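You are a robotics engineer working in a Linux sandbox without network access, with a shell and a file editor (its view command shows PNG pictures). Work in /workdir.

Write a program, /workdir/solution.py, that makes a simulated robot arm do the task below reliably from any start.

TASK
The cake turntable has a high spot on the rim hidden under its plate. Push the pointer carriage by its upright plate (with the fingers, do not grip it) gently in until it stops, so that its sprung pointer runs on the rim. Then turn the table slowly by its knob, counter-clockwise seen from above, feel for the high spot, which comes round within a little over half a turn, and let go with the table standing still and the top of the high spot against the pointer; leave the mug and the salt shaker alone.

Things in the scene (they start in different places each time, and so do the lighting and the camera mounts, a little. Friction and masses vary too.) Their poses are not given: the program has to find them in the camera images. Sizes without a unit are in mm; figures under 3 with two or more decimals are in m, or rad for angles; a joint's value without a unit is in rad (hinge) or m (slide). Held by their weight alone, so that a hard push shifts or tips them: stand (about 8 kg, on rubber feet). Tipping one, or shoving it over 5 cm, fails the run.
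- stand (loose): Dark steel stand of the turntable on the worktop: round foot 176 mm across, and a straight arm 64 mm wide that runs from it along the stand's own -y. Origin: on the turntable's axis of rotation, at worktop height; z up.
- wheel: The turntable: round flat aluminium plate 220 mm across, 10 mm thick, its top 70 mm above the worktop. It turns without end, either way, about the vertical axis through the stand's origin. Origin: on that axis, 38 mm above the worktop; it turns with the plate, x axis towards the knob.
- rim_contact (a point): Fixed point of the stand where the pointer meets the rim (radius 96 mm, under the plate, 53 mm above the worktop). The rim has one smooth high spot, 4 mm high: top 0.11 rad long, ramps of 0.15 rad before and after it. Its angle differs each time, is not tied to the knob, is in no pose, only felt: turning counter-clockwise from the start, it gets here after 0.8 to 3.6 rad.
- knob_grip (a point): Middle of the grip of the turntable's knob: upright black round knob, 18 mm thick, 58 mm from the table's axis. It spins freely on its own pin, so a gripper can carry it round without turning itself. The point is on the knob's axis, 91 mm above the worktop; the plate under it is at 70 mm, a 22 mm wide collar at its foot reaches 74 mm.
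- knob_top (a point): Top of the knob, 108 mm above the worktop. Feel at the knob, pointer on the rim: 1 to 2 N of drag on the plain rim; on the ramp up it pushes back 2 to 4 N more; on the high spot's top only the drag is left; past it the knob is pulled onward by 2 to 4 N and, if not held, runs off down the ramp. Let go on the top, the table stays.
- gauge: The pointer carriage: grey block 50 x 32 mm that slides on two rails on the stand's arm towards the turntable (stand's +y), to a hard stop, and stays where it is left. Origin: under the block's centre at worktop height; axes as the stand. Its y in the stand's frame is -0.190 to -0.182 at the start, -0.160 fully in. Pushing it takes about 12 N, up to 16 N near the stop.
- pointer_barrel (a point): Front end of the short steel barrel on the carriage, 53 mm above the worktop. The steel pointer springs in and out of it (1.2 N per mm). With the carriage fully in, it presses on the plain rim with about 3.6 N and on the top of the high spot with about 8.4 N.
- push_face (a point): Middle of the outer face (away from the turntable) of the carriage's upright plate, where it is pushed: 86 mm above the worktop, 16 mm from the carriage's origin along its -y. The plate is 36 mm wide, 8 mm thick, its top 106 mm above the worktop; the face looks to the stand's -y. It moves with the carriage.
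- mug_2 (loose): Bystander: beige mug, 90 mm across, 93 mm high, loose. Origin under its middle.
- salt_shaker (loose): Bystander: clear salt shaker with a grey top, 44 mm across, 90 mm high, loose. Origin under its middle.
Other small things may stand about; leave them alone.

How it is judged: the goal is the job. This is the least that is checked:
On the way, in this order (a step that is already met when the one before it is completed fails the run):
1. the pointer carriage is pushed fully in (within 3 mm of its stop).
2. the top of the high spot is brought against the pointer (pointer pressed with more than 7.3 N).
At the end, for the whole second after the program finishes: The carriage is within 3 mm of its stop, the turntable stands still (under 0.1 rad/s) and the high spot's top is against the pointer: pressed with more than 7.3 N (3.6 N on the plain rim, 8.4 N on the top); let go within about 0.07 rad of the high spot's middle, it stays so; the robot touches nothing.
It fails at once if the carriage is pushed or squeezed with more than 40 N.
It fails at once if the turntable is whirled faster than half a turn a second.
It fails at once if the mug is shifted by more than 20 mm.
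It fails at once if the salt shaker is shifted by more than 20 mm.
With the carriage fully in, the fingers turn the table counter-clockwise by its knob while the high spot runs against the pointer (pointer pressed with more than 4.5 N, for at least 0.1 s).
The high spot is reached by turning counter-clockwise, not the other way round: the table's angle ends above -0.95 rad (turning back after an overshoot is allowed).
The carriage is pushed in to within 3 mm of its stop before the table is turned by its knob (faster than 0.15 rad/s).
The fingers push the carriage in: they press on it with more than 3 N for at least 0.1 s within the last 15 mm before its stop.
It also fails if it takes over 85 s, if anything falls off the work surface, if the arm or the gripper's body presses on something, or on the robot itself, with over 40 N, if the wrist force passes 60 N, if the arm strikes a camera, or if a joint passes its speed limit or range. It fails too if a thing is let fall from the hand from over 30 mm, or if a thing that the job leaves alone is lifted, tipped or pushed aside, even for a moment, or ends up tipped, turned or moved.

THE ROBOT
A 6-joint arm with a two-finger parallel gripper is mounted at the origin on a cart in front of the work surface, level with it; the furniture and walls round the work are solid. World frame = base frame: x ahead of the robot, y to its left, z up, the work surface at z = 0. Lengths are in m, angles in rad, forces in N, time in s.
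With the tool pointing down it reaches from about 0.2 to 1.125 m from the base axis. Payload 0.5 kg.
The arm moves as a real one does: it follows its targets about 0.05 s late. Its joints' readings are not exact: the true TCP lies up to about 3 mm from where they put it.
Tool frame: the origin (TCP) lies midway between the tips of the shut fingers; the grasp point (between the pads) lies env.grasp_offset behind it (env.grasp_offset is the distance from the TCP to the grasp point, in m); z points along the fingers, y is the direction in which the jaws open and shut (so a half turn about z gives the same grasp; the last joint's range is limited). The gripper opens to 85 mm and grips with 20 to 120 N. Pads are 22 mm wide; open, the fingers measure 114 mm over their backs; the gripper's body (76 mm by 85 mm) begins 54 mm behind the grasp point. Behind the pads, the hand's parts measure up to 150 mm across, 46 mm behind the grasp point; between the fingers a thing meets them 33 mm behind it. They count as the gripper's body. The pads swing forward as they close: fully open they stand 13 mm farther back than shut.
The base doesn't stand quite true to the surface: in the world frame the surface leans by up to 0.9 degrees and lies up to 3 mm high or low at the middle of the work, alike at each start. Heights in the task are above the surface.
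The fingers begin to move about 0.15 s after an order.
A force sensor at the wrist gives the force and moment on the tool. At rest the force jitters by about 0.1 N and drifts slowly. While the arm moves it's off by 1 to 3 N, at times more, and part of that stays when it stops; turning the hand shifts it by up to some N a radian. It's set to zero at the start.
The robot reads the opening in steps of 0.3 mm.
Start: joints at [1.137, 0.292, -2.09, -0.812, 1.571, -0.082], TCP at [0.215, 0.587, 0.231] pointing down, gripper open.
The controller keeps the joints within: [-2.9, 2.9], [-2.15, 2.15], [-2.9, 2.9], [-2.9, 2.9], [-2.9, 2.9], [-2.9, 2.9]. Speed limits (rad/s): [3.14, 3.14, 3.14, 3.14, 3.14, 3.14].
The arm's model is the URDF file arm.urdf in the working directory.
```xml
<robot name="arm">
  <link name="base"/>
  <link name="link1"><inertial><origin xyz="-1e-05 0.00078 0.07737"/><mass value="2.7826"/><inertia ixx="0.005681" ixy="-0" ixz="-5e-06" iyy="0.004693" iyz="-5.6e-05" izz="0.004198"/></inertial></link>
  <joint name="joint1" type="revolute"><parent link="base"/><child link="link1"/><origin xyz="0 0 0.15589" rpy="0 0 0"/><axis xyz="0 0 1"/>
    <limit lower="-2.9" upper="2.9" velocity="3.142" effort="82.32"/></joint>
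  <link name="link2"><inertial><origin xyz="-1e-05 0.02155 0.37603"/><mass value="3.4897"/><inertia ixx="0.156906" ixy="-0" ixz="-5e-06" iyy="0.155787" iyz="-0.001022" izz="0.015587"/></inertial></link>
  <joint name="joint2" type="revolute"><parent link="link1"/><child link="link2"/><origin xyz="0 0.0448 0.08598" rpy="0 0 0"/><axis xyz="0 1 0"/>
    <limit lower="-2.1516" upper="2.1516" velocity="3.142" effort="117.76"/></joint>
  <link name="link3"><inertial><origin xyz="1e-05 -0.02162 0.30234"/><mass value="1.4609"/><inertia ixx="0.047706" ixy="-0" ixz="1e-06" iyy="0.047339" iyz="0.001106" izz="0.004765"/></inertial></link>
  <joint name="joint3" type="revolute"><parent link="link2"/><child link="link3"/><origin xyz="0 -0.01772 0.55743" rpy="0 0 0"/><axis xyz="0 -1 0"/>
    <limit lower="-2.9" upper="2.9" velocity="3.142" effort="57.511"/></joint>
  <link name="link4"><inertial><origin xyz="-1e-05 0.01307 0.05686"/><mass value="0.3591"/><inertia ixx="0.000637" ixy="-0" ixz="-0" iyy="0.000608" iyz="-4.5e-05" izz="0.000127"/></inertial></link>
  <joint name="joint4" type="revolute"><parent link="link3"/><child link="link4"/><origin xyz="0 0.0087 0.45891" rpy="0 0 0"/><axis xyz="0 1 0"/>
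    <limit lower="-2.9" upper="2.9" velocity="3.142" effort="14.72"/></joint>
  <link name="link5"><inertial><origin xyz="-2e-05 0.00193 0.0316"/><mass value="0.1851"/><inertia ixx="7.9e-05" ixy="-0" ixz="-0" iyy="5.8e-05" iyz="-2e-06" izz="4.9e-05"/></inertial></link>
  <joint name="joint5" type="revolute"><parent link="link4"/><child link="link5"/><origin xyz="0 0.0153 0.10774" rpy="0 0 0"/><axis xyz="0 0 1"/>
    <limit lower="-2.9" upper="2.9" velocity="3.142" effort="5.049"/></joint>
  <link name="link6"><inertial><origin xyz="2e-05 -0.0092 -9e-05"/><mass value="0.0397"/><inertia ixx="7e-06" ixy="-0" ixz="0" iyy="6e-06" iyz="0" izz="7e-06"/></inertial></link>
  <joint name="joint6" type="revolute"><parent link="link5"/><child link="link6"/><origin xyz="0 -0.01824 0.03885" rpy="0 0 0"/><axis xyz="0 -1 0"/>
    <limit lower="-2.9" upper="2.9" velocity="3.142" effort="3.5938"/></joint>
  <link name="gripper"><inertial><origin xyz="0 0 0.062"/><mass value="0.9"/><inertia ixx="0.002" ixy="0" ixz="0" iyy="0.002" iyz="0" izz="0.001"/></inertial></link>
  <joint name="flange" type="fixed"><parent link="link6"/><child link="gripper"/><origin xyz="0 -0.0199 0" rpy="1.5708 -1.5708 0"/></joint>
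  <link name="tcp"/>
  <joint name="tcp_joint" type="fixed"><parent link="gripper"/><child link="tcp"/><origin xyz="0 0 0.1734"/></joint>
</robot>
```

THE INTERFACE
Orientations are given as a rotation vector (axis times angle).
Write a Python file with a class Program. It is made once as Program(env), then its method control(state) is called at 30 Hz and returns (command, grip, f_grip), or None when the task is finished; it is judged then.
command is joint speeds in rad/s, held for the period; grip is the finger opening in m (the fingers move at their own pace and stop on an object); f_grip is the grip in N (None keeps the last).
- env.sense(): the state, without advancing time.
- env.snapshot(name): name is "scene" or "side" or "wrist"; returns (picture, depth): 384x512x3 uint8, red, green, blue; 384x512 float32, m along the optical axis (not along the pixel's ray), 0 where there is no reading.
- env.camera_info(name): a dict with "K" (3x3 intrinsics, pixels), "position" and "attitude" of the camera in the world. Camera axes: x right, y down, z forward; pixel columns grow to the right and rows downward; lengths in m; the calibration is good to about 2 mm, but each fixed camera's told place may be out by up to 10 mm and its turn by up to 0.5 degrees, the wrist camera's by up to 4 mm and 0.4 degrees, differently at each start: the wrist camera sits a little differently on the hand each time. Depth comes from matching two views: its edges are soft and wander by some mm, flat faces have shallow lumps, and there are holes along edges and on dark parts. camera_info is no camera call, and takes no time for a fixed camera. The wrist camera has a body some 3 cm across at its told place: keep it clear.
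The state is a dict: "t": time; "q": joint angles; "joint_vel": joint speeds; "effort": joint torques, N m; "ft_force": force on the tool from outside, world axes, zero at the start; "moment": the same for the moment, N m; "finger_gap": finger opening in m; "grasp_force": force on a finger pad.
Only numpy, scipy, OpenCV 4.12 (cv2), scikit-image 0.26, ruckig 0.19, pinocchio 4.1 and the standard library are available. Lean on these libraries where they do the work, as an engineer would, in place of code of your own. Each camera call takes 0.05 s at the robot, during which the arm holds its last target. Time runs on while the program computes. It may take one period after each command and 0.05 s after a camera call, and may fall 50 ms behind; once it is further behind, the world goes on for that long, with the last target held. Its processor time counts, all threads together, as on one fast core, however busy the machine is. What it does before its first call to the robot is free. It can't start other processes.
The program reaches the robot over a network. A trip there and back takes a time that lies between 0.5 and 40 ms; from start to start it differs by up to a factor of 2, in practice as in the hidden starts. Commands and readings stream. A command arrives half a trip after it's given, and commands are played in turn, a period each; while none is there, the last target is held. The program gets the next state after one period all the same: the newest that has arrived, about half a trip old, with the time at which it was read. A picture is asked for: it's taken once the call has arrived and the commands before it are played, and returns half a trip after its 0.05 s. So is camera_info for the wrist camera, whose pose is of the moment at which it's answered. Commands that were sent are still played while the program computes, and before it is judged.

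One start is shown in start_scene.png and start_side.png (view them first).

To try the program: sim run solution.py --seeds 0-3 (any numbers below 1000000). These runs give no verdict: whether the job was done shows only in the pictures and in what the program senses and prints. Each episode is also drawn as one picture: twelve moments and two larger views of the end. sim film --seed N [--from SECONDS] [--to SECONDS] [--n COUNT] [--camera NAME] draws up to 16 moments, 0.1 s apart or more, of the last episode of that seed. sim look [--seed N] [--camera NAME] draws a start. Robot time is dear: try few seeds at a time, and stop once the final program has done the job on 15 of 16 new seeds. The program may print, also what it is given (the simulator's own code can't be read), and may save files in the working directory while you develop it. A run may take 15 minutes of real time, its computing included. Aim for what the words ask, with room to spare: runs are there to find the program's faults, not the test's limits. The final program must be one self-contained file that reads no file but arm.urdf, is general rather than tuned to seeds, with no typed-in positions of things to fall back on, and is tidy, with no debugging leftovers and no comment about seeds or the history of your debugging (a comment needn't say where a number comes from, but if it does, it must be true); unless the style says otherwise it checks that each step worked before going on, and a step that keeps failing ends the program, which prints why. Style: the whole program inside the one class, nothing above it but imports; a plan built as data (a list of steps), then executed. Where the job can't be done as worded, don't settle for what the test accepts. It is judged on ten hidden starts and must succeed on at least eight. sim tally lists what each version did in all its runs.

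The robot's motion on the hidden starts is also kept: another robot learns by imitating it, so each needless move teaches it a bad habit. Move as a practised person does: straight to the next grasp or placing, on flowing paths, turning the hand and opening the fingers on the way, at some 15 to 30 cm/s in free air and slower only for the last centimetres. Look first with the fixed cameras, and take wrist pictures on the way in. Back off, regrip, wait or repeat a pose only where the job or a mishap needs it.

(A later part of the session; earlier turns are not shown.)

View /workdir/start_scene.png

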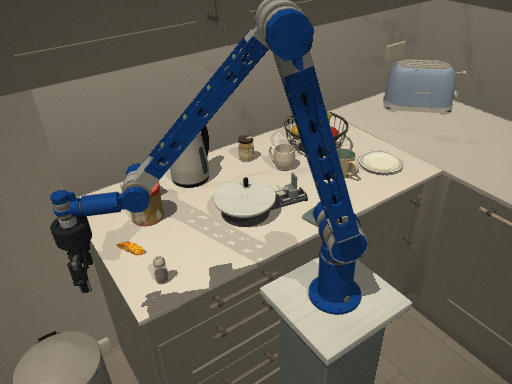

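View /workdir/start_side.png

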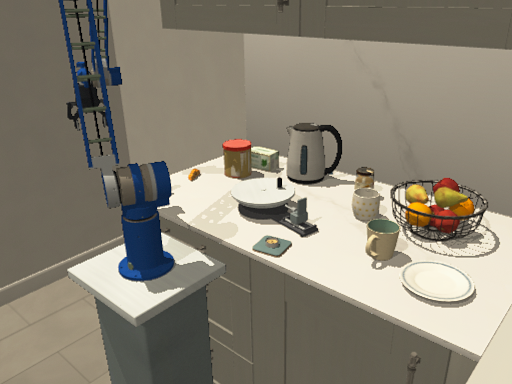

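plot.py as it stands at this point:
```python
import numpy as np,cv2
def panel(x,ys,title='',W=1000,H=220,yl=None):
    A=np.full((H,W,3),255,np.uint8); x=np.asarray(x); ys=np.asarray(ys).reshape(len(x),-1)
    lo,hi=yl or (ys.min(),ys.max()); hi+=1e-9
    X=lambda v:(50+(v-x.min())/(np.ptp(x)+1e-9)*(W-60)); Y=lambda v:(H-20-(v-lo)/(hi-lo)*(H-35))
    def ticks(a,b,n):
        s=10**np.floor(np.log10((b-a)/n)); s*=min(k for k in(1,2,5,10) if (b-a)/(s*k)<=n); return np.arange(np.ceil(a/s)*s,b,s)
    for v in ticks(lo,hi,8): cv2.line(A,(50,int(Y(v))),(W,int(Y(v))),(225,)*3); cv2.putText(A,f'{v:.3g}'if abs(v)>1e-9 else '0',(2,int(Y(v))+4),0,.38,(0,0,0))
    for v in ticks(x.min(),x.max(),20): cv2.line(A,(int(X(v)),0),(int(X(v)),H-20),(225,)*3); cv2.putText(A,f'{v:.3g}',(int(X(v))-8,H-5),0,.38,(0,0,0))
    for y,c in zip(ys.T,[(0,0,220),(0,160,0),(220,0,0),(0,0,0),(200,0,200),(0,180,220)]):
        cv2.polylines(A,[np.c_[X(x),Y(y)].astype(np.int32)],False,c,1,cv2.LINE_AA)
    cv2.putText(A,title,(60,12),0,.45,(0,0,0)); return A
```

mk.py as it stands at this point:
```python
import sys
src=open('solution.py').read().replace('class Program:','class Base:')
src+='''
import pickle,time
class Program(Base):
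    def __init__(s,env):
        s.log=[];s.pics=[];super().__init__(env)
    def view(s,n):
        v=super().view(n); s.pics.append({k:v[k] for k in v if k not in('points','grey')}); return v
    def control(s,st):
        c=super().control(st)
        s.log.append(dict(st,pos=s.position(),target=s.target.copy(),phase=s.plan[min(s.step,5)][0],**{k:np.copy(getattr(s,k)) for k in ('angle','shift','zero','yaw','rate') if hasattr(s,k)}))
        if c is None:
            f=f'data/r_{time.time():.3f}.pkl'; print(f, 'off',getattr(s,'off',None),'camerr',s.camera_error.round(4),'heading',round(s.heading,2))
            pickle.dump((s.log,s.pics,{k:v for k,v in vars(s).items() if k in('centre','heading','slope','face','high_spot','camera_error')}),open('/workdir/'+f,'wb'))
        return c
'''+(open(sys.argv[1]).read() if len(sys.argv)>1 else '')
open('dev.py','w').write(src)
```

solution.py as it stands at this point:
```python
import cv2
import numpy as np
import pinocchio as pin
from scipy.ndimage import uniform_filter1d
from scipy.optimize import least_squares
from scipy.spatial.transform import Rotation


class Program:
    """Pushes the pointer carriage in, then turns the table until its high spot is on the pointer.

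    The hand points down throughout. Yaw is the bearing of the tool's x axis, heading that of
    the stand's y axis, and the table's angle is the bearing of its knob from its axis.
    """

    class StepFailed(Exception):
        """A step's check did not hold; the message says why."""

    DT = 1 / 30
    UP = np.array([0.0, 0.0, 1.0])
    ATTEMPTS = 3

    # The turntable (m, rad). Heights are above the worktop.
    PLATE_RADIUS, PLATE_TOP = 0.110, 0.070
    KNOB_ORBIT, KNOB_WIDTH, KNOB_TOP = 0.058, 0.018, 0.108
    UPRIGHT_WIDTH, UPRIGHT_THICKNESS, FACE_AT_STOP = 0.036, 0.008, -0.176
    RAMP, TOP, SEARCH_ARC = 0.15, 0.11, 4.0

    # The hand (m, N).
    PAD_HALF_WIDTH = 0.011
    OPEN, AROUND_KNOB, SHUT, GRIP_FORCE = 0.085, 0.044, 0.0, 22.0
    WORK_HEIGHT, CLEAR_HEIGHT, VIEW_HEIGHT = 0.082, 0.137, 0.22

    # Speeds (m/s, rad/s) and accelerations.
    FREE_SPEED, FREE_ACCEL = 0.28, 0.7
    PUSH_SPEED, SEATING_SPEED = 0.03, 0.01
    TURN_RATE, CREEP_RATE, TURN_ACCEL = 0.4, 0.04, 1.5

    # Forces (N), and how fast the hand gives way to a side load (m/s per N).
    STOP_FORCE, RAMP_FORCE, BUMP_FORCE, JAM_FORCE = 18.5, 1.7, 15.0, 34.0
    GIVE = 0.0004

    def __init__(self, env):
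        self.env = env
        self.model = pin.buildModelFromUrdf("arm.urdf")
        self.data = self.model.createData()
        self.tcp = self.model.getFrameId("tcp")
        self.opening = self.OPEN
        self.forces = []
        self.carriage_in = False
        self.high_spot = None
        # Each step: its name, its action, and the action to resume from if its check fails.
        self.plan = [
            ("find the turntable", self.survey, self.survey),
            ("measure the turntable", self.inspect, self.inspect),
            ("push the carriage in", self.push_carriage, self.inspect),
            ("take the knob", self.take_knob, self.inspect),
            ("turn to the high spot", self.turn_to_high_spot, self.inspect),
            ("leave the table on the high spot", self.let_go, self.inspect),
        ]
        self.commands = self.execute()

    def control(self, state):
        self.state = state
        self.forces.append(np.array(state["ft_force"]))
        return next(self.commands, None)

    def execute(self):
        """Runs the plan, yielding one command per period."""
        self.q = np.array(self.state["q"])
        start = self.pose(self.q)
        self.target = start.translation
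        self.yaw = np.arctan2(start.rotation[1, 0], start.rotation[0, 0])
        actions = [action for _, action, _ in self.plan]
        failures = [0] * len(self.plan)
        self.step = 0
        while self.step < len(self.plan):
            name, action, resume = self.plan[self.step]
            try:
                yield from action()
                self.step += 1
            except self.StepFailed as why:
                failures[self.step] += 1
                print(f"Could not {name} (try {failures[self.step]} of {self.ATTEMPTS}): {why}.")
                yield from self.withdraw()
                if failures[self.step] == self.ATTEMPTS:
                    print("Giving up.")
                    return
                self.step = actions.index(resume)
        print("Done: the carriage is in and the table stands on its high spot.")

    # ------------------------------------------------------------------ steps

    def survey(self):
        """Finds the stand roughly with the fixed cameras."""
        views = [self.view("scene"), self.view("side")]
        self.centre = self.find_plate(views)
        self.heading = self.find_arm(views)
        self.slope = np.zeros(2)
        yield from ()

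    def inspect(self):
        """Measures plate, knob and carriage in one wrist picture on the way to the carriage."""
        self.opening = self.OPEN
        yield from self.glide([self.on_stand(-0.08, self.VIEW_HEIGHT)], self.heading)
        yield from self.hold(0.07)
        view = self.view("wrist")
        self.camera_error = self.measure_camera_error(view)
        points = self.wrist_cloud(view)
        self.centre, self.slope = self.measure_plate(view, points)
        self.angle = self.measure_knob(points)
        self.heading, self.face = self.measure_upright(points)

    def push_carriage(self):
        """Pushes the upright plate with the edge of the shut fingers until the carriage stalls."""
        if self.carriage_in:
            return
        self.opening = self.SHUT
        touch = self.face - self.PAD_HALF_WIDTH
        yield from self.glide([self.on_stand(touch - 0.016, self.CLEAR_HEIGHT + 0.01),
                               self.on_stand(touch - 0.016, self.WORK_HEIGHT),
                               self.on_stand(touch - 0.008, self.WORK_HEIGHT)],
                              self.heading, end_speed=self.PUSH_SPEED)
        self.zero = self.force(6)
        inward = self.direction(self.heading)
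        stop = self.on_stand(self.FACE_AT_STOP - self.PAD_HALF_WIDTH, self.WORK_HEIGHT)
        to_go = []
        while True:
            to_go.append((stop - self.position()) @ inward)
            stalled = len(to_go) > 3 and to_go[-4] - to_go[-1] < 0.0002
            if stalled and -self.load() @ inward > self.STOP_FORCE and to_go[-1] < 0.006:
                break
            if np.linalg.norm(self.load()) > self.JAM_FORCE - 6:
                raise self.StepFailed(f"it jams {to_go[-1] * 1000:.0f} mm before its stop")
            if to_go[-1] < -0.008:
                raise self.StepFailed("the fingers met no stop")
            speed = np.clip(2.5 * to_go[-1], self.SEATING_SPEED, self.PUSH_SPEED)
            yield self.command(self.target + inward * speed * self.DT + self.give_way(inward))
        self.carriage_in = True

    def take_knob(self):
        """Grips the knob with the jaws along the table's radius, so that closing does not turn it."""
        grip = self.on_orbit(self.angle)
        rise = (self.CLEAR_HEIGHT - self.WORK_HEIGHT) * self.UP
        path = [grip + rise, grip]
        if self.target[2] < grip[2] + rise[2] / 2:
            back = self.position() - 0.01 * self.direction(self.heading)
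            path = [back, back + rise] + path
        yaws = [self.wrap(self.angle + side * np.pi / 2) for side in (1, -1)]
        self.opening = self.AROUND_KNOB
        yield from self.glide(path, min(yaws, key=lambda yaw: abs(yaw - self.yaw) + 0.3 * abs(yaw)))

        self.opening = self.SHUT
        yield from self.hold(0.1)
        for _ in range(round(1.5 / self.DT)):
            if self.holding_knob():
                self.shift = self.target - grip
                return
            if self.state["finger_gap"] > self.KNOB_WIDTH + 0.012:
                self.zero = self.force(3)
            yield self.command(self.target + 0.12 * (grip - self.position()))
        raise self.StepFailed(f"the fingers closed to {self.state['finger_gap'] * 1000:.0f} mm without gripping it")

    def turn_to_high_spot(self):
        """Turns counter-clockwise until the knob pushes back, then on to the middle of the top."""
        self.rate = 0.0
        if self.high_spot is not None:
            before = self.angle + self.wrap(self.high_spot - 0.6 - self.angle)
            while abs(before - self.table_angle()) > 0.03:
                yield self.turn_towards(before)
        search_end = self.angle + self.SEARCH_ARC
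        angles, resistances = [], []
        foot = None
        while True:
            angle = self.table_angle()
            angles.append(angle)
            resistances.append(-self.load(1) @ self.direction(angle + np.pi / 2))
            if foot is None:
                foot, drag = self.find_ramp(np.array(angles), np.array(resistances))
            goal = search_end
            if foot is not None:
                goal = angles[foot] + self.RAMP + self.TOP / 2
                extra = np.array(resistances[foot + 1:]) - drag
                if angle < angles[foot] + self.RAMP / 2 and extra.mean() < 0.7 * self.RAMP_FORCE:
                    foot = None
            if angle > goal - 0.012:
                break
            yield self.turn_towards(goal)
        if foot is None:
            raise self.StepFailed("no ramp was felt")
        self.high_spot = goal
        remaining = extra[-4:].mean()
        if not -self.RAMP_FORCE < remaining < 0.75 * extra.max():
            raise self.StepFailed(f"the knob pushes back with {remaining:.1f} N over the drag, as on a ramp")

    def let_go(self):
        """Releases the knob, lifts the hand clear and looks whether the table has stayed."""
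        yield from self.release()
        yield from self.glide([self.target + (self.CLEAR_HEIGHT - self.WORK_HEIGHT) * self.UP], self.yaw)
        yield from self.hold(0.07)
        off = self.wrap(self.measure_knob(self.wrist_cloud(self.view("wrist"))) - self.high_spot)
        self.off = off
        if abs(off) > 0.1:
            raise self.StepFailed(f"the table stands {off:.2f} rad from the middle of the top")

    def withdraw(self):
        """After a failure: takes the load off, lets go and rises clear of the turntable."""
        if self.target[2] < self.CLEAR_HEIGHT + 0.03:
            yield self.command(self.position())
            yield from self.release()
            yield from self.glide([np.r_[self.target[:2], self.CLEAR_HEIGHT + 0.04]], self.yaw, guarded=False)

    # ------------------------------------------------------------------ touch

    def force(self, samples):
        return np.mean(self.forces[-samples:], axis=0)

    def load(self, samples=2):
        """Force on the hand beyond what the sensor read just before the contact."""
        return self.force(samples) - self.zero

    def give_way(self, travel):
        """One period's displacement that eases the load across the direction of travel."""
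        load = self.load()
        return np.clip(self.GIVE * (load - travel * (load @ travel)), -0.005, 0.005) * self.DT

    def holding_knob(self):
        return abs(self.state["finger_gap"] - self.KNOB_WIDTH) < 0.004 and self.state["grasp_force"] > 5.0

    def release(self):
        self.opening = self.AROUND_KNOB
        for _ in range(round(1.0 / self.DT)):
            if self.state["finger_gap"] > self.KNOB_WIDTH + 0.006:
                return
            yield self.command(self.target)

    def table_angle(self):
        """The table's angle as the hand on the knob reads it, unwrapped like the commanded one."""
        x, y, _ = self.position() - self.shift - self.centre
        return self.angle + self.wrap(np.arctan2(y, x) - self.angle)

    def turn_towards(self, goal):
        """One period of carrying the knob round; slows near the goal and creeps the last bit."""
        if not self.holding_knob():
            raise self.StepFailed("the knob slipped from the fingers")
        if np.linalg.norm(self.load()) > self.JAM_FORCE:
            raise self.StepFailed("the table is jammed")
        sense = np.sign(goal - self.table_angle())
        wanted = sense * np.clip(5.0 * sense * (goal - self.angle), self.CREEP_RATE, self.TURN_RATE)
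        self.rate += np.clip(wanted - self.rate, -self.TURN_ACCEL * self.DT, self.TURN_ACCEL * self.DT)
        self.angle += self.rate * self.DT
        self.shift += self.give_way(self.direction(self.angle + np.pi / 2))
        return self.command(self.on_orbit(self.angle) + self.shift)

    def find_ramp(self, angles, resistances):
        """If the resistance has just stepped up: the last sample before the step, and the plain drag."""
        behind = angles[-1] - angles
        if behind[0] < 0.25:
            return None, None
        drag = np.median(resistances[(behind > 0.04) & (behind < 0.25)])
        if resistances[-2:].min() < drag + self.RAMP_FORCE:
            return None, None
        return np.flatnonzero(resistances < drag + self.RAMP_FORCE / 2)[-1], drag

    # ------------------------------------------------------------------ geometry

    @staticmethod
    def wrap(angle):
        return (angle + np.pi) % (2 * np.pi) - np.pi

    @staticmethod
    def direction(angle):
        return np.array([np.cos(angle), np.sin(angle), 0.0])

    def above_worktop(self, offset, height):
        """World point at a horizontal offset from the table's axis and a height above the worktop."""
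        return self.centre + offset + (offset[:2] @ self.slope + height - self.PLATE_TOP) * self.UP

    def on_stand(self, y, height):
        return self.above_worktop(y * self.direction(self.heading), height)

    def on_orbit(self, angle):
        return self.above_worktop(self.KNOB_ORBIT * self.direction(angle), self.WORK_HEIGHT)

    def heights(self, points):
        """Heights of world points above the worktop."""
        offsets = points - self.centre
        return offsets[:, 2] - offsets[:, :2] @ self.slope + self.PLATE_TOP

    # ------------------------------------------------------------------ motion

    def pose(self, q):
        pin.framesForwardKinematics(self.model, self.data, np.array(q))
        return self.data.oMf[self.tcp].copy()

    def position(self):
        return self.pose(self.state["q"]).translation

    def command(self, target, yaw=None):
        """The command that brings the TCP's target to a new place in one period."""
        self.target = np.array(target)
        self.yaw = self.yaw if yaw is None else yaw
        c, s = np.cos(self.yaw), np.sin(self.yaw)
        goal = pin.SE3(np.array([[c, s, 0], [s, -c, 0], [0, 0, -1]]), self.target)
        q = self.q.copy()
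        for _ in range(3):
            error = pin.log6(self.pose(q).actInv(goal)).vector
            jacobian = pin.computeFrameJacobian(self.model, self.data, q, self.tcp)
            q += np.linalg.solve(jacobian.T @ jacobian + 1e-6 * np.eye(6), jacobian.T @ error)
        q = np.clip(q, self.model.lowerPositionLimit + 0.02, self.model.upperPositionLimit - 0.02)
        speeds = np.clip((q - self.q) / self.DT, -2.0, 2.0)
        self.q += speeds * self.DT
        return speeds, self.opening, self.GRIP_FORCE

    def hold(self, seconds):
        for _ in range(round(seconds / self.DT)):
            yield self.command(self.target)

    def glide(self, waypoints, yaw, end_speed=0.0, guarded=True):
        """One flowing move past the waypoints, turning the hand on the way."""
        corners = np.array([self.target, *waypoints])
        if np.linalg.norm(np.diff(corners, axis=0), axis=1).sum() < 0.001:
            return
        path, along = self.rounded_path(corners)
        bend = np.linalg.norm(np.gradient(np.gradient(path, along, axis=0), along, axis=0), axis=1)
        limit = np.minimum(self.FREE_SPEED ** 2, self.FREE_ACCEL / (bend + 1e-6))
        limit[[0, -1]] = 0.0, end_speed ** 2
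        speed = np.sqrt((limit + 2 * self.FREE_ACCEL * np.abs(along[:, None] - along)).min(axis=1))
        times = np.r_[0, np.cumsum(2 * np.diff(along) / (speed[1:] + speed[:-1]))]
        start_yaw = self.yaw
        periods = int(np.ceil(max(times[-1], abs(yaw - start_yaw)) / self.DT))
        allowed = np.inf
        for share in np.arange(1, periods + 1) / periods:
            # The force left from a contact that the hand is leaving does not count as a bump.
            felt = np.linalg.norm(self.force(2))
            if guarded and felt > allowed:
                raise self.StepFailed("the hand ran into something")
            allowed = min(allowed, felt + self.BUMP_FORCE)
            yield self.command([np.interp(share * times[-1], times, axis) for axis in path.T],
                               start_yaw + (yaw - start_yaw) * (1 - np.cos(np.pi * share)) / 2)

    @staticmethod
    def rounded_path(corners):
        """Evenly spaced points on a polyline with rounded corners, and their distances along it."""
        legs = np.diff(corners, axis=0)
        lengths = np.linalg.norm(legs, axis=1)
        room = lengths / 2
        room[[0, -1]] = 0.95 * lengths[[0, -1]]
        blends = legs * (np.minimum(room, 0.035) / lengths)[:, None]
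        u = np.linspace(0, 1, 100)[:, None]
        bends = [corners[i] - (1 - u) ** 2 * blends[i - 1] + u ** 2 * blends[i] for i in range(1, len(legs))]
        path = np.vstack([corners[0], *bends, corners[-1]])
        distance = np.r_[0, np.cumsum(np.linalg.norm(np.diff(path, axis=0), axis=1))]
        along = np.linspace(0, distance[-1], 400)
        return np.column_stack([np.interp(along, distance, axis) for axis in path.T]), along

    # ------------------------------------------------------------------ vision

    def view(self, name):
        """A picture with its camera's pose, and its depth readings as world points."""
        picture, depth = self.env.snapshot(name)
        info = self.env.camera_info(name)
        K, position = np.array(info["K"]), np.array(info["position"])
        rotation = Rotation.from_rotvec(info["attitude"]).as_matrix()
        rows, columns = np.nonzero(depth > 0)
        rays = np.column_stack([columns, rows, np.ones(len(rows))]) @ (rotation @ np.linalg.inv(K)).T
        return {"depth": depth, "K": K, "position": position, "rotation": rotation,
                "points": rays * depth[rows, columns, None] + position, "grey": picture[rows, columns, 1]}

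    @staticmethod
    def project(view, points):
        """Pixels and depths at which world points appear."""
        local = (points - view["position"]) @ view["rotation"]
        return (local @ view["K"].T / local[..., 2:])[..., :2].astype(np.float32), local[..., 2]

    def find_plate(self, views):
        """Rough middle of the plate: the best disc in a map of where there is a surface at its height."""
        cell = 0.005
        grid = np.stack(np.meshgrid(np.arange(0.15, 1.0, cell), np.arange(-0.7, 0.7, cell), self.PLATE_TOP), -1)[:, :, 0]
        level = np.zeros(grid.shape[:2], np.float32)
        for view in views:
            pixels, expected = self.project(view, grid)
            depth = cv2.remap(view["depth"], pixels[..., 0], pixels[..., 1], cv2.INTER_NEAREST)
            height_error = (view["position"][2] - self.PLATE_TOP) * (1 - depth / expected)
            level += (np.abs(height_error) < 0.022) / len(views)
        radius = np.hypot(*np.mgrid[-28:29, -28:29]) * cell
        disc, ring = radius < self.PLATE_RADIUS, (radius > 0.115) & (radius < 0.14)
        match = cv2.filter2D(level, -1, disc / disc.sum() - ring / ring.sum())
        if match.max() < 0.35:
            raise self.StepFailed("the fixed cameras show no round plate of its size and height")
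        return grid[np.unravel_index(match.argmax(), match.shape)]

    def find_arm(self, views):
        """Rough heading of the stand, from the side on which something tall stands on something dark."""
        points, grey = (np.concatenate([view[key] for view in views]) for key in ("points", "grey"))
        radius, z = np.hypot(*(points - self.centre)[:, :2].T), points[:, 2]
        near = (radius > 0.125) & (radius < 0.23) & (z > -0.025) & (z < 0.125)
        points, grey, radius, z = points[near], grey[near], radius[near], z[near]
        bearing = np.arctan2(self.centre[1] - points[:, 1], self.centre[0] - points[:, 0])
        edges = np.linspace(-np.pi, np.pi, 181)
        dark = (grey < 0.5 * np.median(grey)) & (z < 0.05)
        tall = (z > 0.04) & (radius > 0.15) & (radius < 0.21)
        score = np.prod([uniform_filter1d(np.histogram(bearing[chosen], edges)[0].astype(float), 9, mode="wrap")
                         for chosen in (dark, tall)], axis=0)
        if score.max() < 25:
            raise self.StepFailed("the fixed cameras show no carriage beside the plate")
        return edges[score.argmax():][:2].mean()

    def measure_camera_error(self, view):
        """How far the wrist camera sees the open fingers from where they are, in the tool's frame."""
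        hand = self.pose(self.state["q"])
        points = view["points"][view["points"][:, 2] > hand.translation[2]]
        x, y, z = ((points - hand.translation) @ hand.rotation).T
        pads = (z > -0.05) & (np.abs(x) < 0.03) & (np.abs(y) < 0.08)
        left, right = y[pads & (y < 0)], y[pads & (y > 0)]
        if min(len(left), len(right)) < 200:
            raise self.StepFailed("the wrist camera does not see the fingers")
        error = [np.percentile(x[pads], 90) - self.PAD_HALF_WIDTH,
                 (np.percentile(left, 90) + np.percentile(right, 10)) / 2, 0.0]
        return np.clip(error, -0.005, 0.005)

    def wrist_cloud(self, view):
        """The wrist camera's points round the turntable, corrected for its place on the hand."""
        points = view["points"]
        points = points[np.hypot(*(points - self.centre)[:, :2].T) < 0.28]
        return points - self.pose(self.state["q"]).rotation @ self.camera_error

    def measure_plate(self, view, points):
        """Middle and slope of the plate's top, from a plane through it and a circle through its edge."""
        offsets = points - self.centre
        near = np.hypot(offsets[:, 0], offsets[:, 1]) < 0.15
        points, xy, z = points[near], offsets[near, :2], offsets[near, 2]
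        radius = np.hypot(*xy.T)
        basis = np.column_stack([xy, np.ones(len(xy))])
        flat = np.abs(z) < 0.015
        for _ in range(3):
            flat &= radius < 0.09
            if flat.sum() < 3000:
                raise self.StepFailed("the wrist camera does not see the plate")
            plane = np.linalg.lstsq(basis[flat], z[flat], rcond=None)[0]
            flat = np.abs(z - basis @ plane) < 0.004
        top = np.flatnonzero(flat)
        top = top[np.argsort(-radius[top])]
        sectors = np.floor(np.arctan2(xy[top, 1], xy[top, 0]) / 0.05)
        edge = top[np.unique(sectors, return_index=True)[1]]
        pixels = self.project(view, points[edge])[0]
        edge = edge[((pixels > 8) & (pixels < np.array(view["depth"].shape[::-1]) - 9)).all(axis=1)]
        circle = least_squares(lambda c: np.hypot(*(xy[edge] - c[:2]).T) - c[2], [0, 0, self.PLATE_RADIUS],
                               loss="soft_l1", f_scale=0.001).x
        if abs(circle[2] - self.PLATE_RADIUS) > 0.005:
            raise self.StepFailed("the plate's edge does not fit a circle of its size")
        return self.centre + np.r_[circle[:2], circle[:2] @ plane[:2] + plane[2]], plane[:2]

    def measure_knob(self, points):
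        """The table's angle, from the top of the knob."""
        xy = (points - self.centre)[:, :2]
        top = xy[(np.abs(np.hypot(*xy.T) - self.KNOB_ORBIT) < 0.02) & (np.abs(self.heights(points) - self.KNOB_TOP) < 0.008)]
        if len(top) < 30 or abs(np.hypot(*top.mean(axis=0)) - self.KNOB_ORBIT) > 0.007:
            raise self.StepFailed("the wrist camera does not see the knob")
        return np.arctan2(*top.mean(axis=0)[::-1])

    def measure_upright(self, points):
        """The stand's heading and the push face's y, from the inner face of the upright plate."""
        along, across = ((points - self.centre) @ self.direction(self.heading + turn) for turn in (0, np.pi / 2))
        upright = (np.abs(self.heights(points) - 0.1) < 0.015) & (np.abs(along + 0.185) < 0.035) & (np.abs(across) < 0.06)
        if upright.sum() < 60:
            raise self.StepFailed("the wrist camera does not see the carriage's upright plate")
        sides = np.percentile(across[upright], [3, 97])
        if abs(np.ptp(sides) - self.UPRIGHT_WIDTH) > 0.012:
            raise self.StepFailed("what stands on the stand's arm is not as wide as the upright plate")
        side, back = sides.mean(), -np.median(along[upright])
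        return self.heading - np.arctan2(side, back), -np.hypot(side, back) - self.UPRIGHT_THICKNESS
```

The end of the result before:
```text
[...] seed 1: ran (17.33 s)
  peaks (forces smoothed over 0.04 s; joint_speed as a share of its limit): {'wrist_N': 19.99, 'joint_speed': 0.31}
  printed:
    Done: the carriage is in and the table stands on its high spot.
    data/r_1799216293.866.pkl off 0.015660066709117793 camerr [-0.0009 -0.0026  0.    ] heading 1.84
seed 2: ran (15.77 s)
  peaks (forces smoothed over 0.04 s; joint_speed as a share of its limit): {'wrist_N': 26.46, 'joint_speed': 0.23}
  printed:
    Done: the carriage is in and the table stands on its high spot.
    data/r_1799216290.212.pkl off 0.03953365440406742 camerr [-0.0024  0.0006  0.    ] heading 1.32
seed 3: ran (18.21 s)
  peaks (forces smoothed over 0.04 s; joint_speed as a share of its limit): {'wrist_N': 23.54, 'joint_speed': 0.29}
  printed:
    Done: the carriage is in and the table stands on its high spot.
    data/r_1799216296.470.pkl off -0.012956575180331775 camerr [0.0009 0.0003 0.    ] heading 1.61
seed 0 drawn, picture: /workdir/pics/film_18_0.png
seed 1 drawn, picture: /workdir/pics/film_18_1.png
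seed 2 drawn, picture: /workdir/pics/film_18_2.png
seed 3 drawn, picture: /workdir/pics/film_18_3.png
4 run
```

```bash
cd /workdir; cat > c.py <<'E'
import pickle,sys,numpy as np,cv2
from plot import *
import solution
o=[]
for f in sys.argv[1:]:
    L,pics,V=pickle.load(open(f,'rb'))
    g=lambda k,S:np.array([l[k] for l in S])
    P=panel(g('t',L),g('ft_force',L),'F '+f,W=800,H=260)
    S=[l for l in L if l['phase'].startswith(('turn','leave'))]
    rel=g('pos',S)-V['centre']-g('shift',S); a=np.unwrap(np.arctan2(rel[:,1],rel[:,0])); F=g('ft_force',S)-S[0]['zero']
    t=np.c_[-np.sin(a),np.cos(a),0*a]; r=np.c_[np.cos(a),np.sin(a),0*a]; k=a>V['high_spot']-.3
    Q=panel(g('t',S)[k],np.c_[-(F*t).sum(1),(F*r).sum(1),(a-V['high_spot'])*50,g('finger_gap',S)*100][k],'resist,rad,(a-goal)*50,gap',W=800,H=260,yl=(-6,9))
    o.append(np.hstack([P,Q]))
    print(f,'turned',(V['high_spot']-a[0]).round(2),'shift',(S[0]['shift']*1e3).round(1),(S[-1]['shift']*1e3).round(1))
cv2.imwrite('m.png',np.vstack(o))
E
python3 c.py data/r_1799216282.092.pkl data/r_1799216293.866.pkl data/r_1799216290.212.pkl data/r_1799216296.470.pkl
```

View /workdir/m.png

View /workdir/pics/film_18_0.png

```text
data/r_1799216282.092.pkl turned 1.12 shift [-1.3 -0.3 -0.7] [-1.4 -0.6 -1.4]
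data/r_1799216293.866.pkl turned 2.48 shift [-1.5 -0.4 -1.6] [-2.2 -2.   0.1]
data/r_1799216290.212.pkl turned 1.67 shift [-1.5 -0.2 -0.7] [-3.8 -0.9  0.4]
data/r_1799216296.470.pkl turned 2.67 shift [-1.4 -0.4 -1.7] [-1.1 -0.5  0.1]
```

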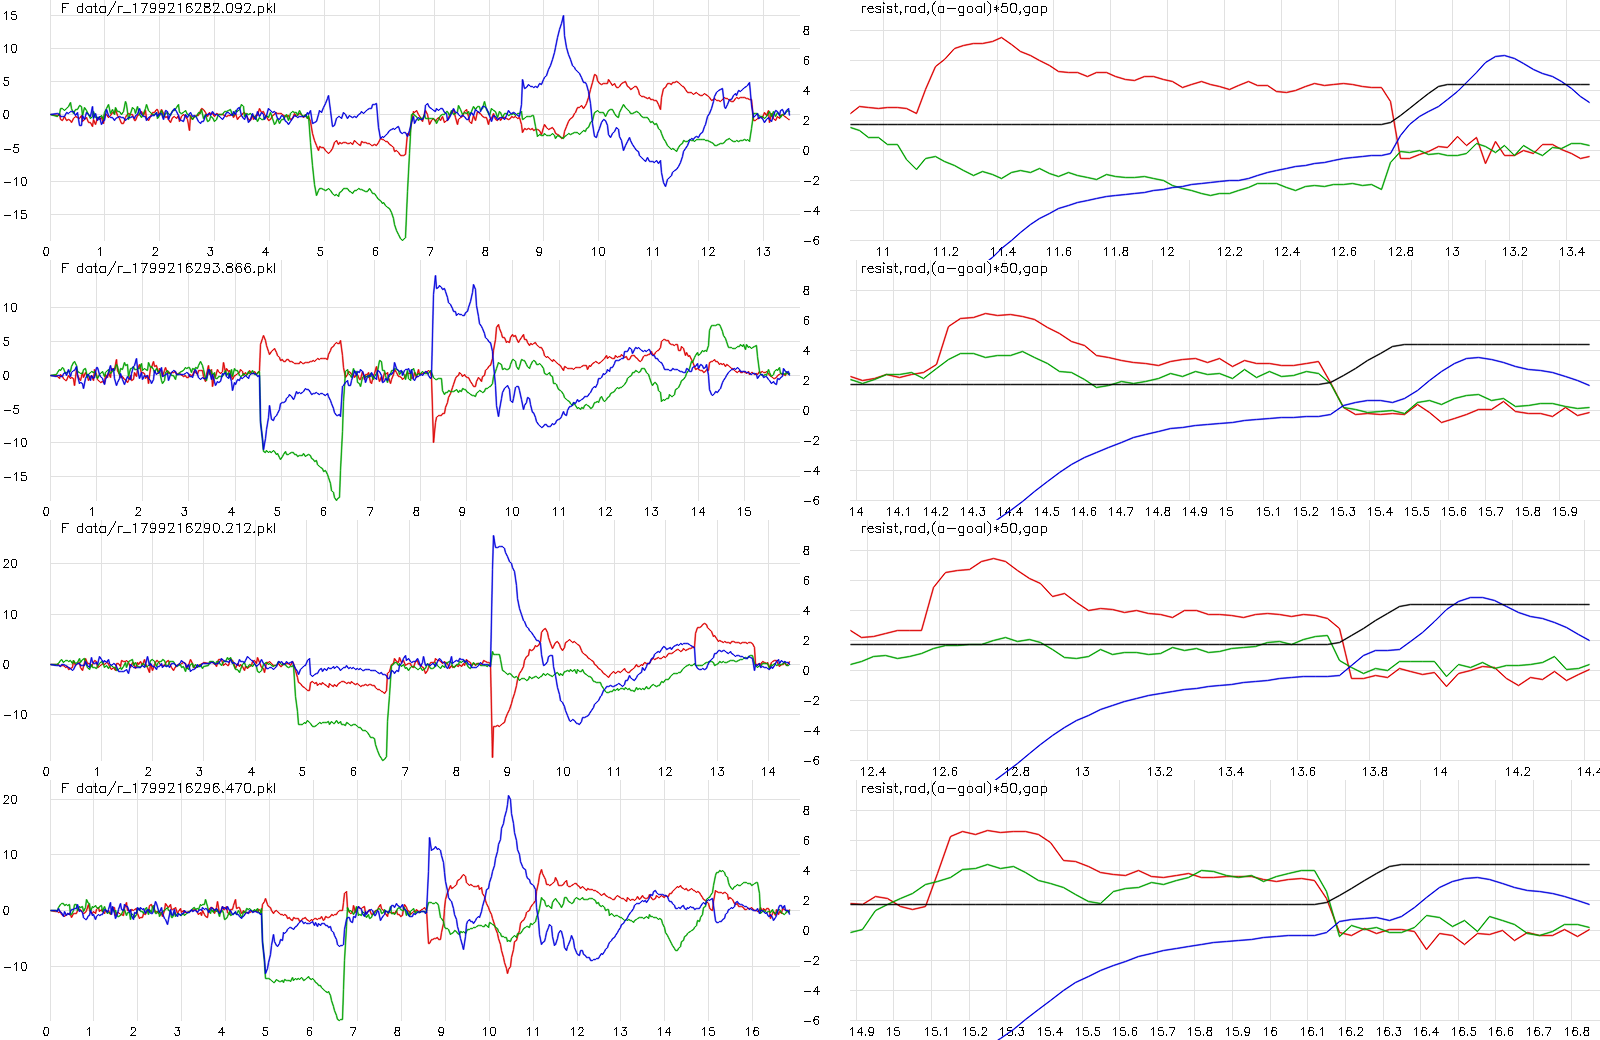

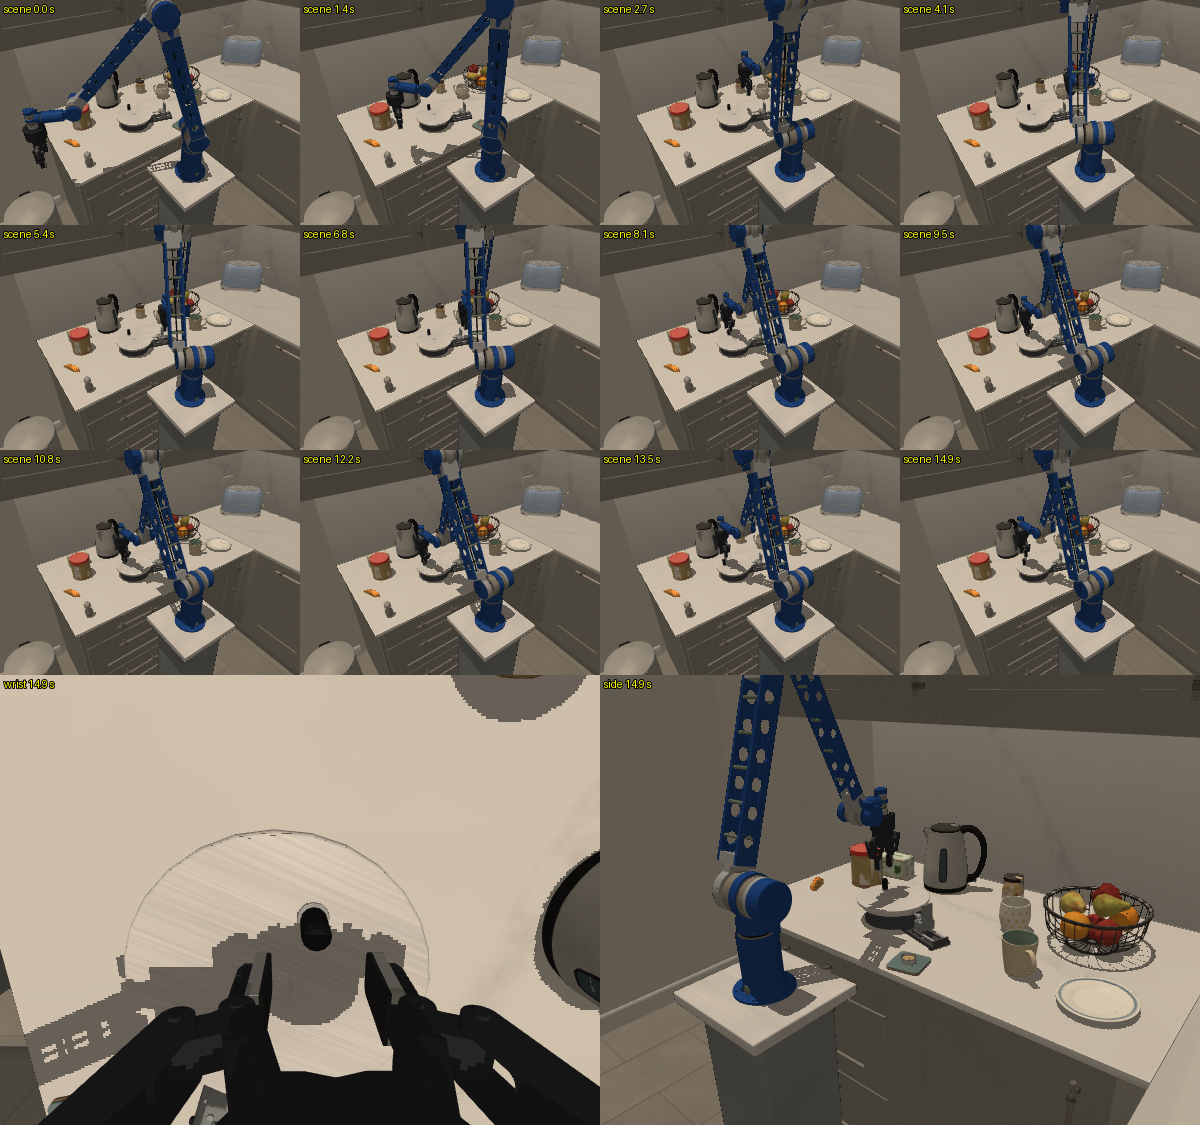

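```bash
cd /workdir; sed -i 's/TURN_RATE, CREEP_RATE, TURN_ACCEL = 0.4, 0.04, 1.5/TURN_RATE, CREEP_RATE, TURN_ACCEL = 0.4, 0.07, 1.5/' solution.py
cat > x1.py <<'E'
    def snap(s):
        im,d=s.env.snapshot('wrist'); s.pics.append(dict(im=im,depth=d,info=s.env.camera_info('wrist'),a=s.table_angle(),pos=s.position()))
    def let_go(s):
        s.snap()
        yield from super().let_go()
        s.snap()
        yield from s.glide([s.on_stand(-0.15,0.16)],s.heading)
        s.opening=s.OPEN
        yield from s.hold(.6); s.snap()
        yield from s.hold(2.5); s.snap()
E
python3 mk.py x1.py; sim run dev.py --seeds 0,2,8 | tee out.txt
```

```text
seed 0: ran (19.04 s)
  peaks (forces smoothed over 0.04 s; joint_speed as a share of its limit): {'wrist_N': 19.95, 'joint_speed': 0.24}
  printed:
    Done: the carriage is in and the table stands on its high spot.
    data/r_1799216428.033.pkl off 0.021431311501484807 camerr [-0.0012  0.0016  0.    ] heading 1.27
seed 2: ran (20.11 s)
  peaks (forces smoothed over 0.04 s; joint_speed as a share of its limit): {'wrist_N': 26.46, 'joint_speed': 0.23}
  printed:
    Done: the carriage is in and the table stands on its high spot.
    data/r_1799216435.531.pkl off 0.06521290164685478 camerr [-0.0024  0.0006  0.    ] heading 1.32
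seed 8: ran (20.57 s)
  peaks (forces smoothed over 0.04 s; joint_speed as a share of its limit): {'wrist_N': 22.01, 'joint_speed': 0.28}
  printed:
    Done: the carriage is in and the table stands on its high spot.
    data/r_1799216445.408.pkl off 0.04679787681474812 camerr [-0.0002 -0.0013  0.    ] heading 1.74
seed 0 drawn, picture: /workdir/pics/film_21_0.png
seed 2 drawn, picture: /workdir/pics/film_21_2.png
seed 8 drawn, picture: /workdir/pics/film_21_8.png
3 run
```

```bash
cd /workdir; cat > d.py <<'E'
import pickle,sys,numpy as np,cv2,re
from scipy.spatial.transform import Rotation
rows=[]
for f in re.findall(r'data/\S+pkl',open('out.txt').read()):
    L,pics,V=pickle.load(open(f,'rb')); S=[p for p in pics if 'im' in p]; c=V['centre']; row=[]; an=[]
    for p in S:
        i=p['info']; R=Rotation.from_rotvec(i['attitude']).as_matrix()
        y,x=np.mgrid[-.12:.12:.0005,-.12:.12:.0005]; X=np.stack([c[0]+x,c[1]-y,c[2]+x*V['slope'][0]-y*V['slope'][1]],-1)
        cam=(X-i['position'])@R; uv=(cam@i['K'].T/cam[...,2:]).astype(np.float32)
        g=cv2.remap(p['im'].mean(2).astype(np.float32),uv[...,0],uv[...,1],cv2.INTER_CUBIC); d=cv2.remap(p['depth'],uv[...,0],uv[...,1],cv2.INTER_NEAREST)
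        ok=cv2.morphologyEx(((abs(d-cam[...,2])<.004)&(np.hypot(x,y)<.1)&(np.hypot(x,y)>.014)).astype(np.uint8),cv2.MORPH_CLOSE,np.ones((7,7)))
        l=np.log(g.clip(1)); h=cv2.GaussianBlur(l,(0,0),1)-cv2.GaussianBlur(l,(0,0),5); ok=cv2.erode(ok&(abs(h)<.05),np.ones((15,15)))>0
        A=np.arange(0,np.pi,.002); sc=[]
        for a in A:
            b=((x[ok]*np.cos(a)-y[ok]*np.sin(a)+.15)/.0007).astype(int); sc.append((np.bincount(b,h[ok])**2/(np.bincount(b)+5)).sum())
        an.append(A[np.argmax(cv2.GaussianBlur(np.array(sc)[None],(0,0),2))])
    print(f,'hand-goal',round(S[0]['a']-V['high_spot'],3),'texture',np.round(an,3))
    a,b=S[2]['im'],S[3]['im']
    rows.append(np.hstack([S[0]['im'][...,::-1],a[...,::-1],np.clip(128+3*(a.astype(int)-b),0,255).astype(np.uint8)]))
    T=[l for l in L if l['phase'].startswith('turn')][0]; 
cv2.imwrite('m.png',np.vstack(rows))
E
python3 d.py
```

View /workdir/m.png

```text
data/r_1799216428.033.pkl hand-goal -0.012 texture [1.142 1.15  1.15  1.15 ]
data/r_1799216435.531.pkl hand-goal -0.011 texture [1.514 1.526 1.526 1.526]
data/r_1799216445.408.pkl hand-goal -0.009 texture [2.546 2.554 2.554 2.552]
```

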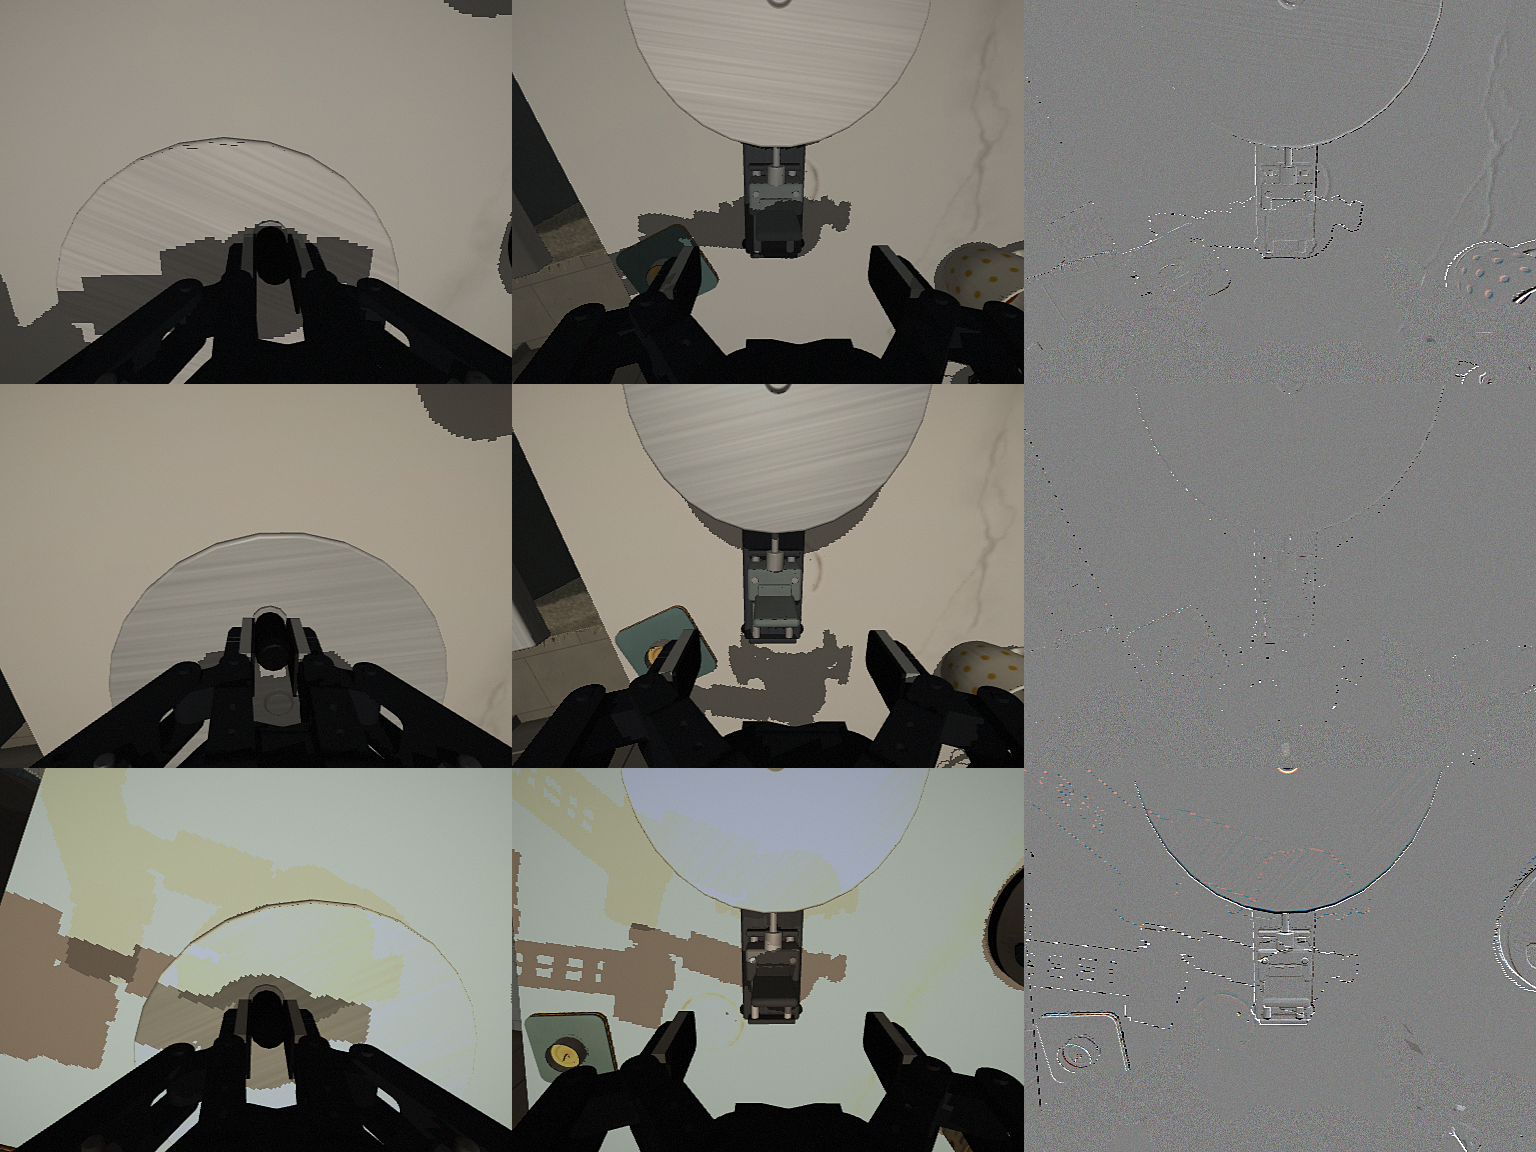

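```bash
cd /workdir; cat > e.py <<'E'
import pickle,sys,numpy as np,glob,solution
for f in sorted(glob.glob('data/r_*'))[2:]:
    L,pics,V=pickle.load(open(f,'rb')); p=solution.Program(None); vars(p).update(V)
    w=[x for x in pics if 'K' in x][-1]; d=w['depth']; r,c=np.nonzero(d>0)
    w['points']=np.c_[c,r,np.ones(len(r))]@(w['rotation']@np.linalg.inv(w['K'])).T*d[r,c,None]+w['position']
    S=[l for l in L if l['phase'].startswith('leave')]; p.state=S[15]
    P=p.wrist_cloud(w); a=p.measure_knob(P); rel=S[0]['pos']-p.centre
    xy=(P-p.centre)[:,:2]; top=xy[(abs(np.hypot(*xy.T)-.058)<.02)&(abs(p.heights(P)-.108)<.008)]
    T=[l for l in L if l['phase'].startswith('take')]; k=[l for l in T if l['finger_gap']>.022][-1]
    U=[l for l in L if l['phase'].startswith('turn')]
    # circle through the hand's path
    Q=np.array([l['pos'] for l in U])-p.centre; A=np.arctan2(Q[:,1],Q[:,0]); e=np.hypot(Q[:,0],Q[:,1])-.058
    cc=np.linalg.lstsq(np.c_[np.cos(A),np.sin(A)],e,rcond=None)[0]
    print(f,round(p.wrap(a-V['high_spot']),3),round(p.wrap(a-np.arctan2(rel[1],rel[0])),3),((top.mean(0)-rel[:2])*1e3).round(1),len(top),'at contact',((k['pos']-p.on_orbit(k['angle']))*1e3).round(1),'path centre',(cc*1e3).round(1))
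E
python3 e.py
```

```text
data/r_1799216282.092.pkl 0.052 0.047 [-3.8 -2.1] 486 at contact [0.5 0.4 0.5] path centre [-0.  -0.4]
data/r_1799216290.212.pkl 0.04 -0.014 [ 0.8 -2.2] 616 at contact [0.5 0.4 0.6] path centre [-2.1 -0.6]
data/r_1799216293.866.pkl 0.016 -0.022 [ 2.9 -0.3] 503 at contact [0.5 0.5 0.8] path centre [-0.6 -0.5]
data/r_1799216296.470.pkl -0.013 -0.021 [ 2.3 -0.6] 531 at contact [0.6 0.6 0.7] path centre [-0.4  0.6]
data/r_1799216428.033.pkl 0.021 0.016 [-1.8 -1.9] 523 at contact [0.5 0.4 0.5] path centre [-0.  -0.5]
data/r_1799216435.531.pkl 0.065 0.012 [-0.6 -4.1] 495 at contact [0.5 0.4 0.6] path centre [-2.1 -0.6]
data/r_1799216445.408.pkl 0.047 -0.027 [1.6 0.8] 517 at contact [0.4 0.6 0.6] path centre [-0.7 -1.8]
```

```bash
cd /workdir; python3 - <<'E'
s=open('solution.py').read()
def rep(a,b):
    global s
    assert s.count(a)==1,a
    s=s.replace(a,b)
rep("""    STOP_FORCE, RAMP_FORCE, BUMP_FORCE, JAM_FORCE = 18.5, 1.7, 15.0, 34.0
""","""    STOP_FORCE, RAMP_FORCE = 18.5, 2.0
    BUMP_LIMIT, PUSH_LIMIT, TURN_LIMIT = 15.0, 28.0, 42.0
""")
rep("> self.JAM_FORCE - 6:","> self.PUSH_LIMIT:")
rep("> self.JAM_FORCE:","> self.TURN_LIMIT:")
rep("self.BUMP_FORCE","self.BUMP_LIMIT")
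rep("""        self.carriage_in = True
""","""        self.carriage_in = True
        print(f"The carriage stopped {to_go[-1] * 1000:.1f} mm short of where its stop was expected.")
""".replace("""stopped {to_go[-1] * 1000:.1f} mm short of where its stop was expected""","""stopped within {abs(to_go[-1]) * 1000:.1f} mm of where its stop was expected"""))
rep("""over the drag, as on a ramp")
""","""over the drag, as on a ramp")
        print(f"High spot after {angle - angles[0]:.2f} rad: drag {drag:.1f} N, "
              f"{extra.max():.1f} N more on the ramp, {remaining:.1f} N more on the top.")
""")
rep("""        yield from self.release()
        yield from self.glide([self.target + (self.CLEAR""","""        x, y, _ = self.position() - self.centre
        yield from self.release()
        yield from self.glide([self.target + (self.CLEAR""")
rep("""        off = self.wrap(self.measure_knob(self.wrist_cloud(self.view("wrist"))) - self.high_spot)
        self.off = off
        if abs(off) > 0.1:
            raise self.StepFailed(f"the table stands {off:.2f} rad from the middle of the top")
""","""        moved = abs(self.wrap(self.measure_knob(self.wrist_cloud(self.view("wrist"))) - np.arctan2(y, x)))
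        if moved > 0.1:
            raise self.StepFailed(f"it ran off by {moved:.2f} rad")
        print(f"The knob is seen within {moved:.2f} rad of where it was let go.")
""")
rep("""        self.step = 0
        while self.step < len(self.plan):
            name, action, resume = self.plan[self.step]""","""        step = 0
        while step < len(self.plan):
            name, action, resume = self.plan[step]""")
s=s.replace("self.step","step")
rep("""        grid = np.stack(np.meshgrid(np.arange(0.15, 1.0, cell), np.arange(-0.7, 0.7, cell), self.PLATE_TOP), -1)[:, :, 0]
""","""        x, y = np.meshgrid(np.arange(0.15, 1.0, cell), np.arange(-0.7, 0.7, cell))
        grid = np.dstack([x, y, np.full_like(x, self.PLATE_TOP)])
""")
rep("""        top = xy[(np.abs(np.hypot(*xy.T) - self.KNOB_ORBIT) < 0.02) & (np.abs(self.heights(points) - self.KNOB_TOP) < 0.008)]
""","""        on_orbit = np.abs(np.hypot(*xy.T) - self.KNOB_ORBIT) < 0.02
        top = xy[on_orbit & (np.abs(self.heights(points) - self.KNOB_TOP) < 0.008)]
""")
rep("""        upright = (np.abs(self.heights(points) - 0.1) < 0.015) & (np.abs(along + 0.185) < 0.035) & (np.abs(across) < 0.06)
""","""        over_arm = (along < -0.15) & (along > -0.22) & (np.abs(across) < 0.06)
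        upright = over_arm & (np.abs(self.heights(points) - 0.1) < 0.015)
""")
rep("""        yaws = [self.wrap(self.angle + side * np.pi / 2) for side in (1, -1)]
""","""        # Of the two equal grasps, prefer the nearer, and the one farther from the last joint's limit.
        yaws = [self.wrap(self.angle + side * np.pi / 2) for side in (1, -1)]
""")
rep("""            before = self.angle + self.wrap""","""            # A repeated try first winds back to the plain rim before the ramp.
            before = self.angle + self.wrap""")
rep("""                if angle < angles[foot] + self.RAMP / 2""","""                # A push that does not last through the ramp's first half was not the ramp.
                if angle < angles[foot] + self.RAMP / 2""")
open('solution.py','w').write(s)
m=open('mk.py').read().replace("phase=s.plan[min(s.step,5)][0]","phase=s.plan[min(s.commands.gi_frame.f_locals['step'],5)][0] if s.commands.gi_frame else 'leave'")
open('mk.py','w').write(m)
E
cat > x2.py <<'E'
    n=0
    def push_carriage(s):
        s.n+=1
        s.PUSH_LIMIT=10 if s.n==1 else 28
        yield from super().push_carriage()
    def let_go(s):
        if s.n==2:
            g=s.high_spot+.17
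            x=s.position()
            while s.table_angle()<g: yield s.turn_towards(g+.02)
            s.position=lambda:(s.__dict__.pop('position'),x)[1]
        yield from super().let_go()
E
python3 mk.py x2.py; sim run dev.py --seeds 9
```

```text
seed 9: ran (28.62 s)
  peaks (forces smoothed over 0.04 s; joint_speed as a share of its limit): {'wrist_N': 20.62, 'joint_speed': 0.59}
  printed:
    Could not push the carriage in (try 1 of 3): it jams 24 mm before its stop.
    The carriage stopped within 0.6 mm of where its stop was expected.
    High spot after 1.21 rad: drag 2.3 N, 4.5 N more on the ramp, 1.2 N more on the top.
    Could not leave the table on the high spot (try 1 of 3): it ran off by 0.20 rad.
    High spot after 0.54 rad: drag 2.4 N, 4.6 N more on the ramp, 2.0 N more on the top.
    The knob is seen within 0.09 rad of where it was let go.
    Done: the carriage is in and the table stands on its high spot.
    data/r_1799216682.616.pkl off None camerr [0.0007 0.0014 0.    ] heading 1.73
seed 9 drawn, picture: /workdir/pics/film_22_9.png
1 run
```

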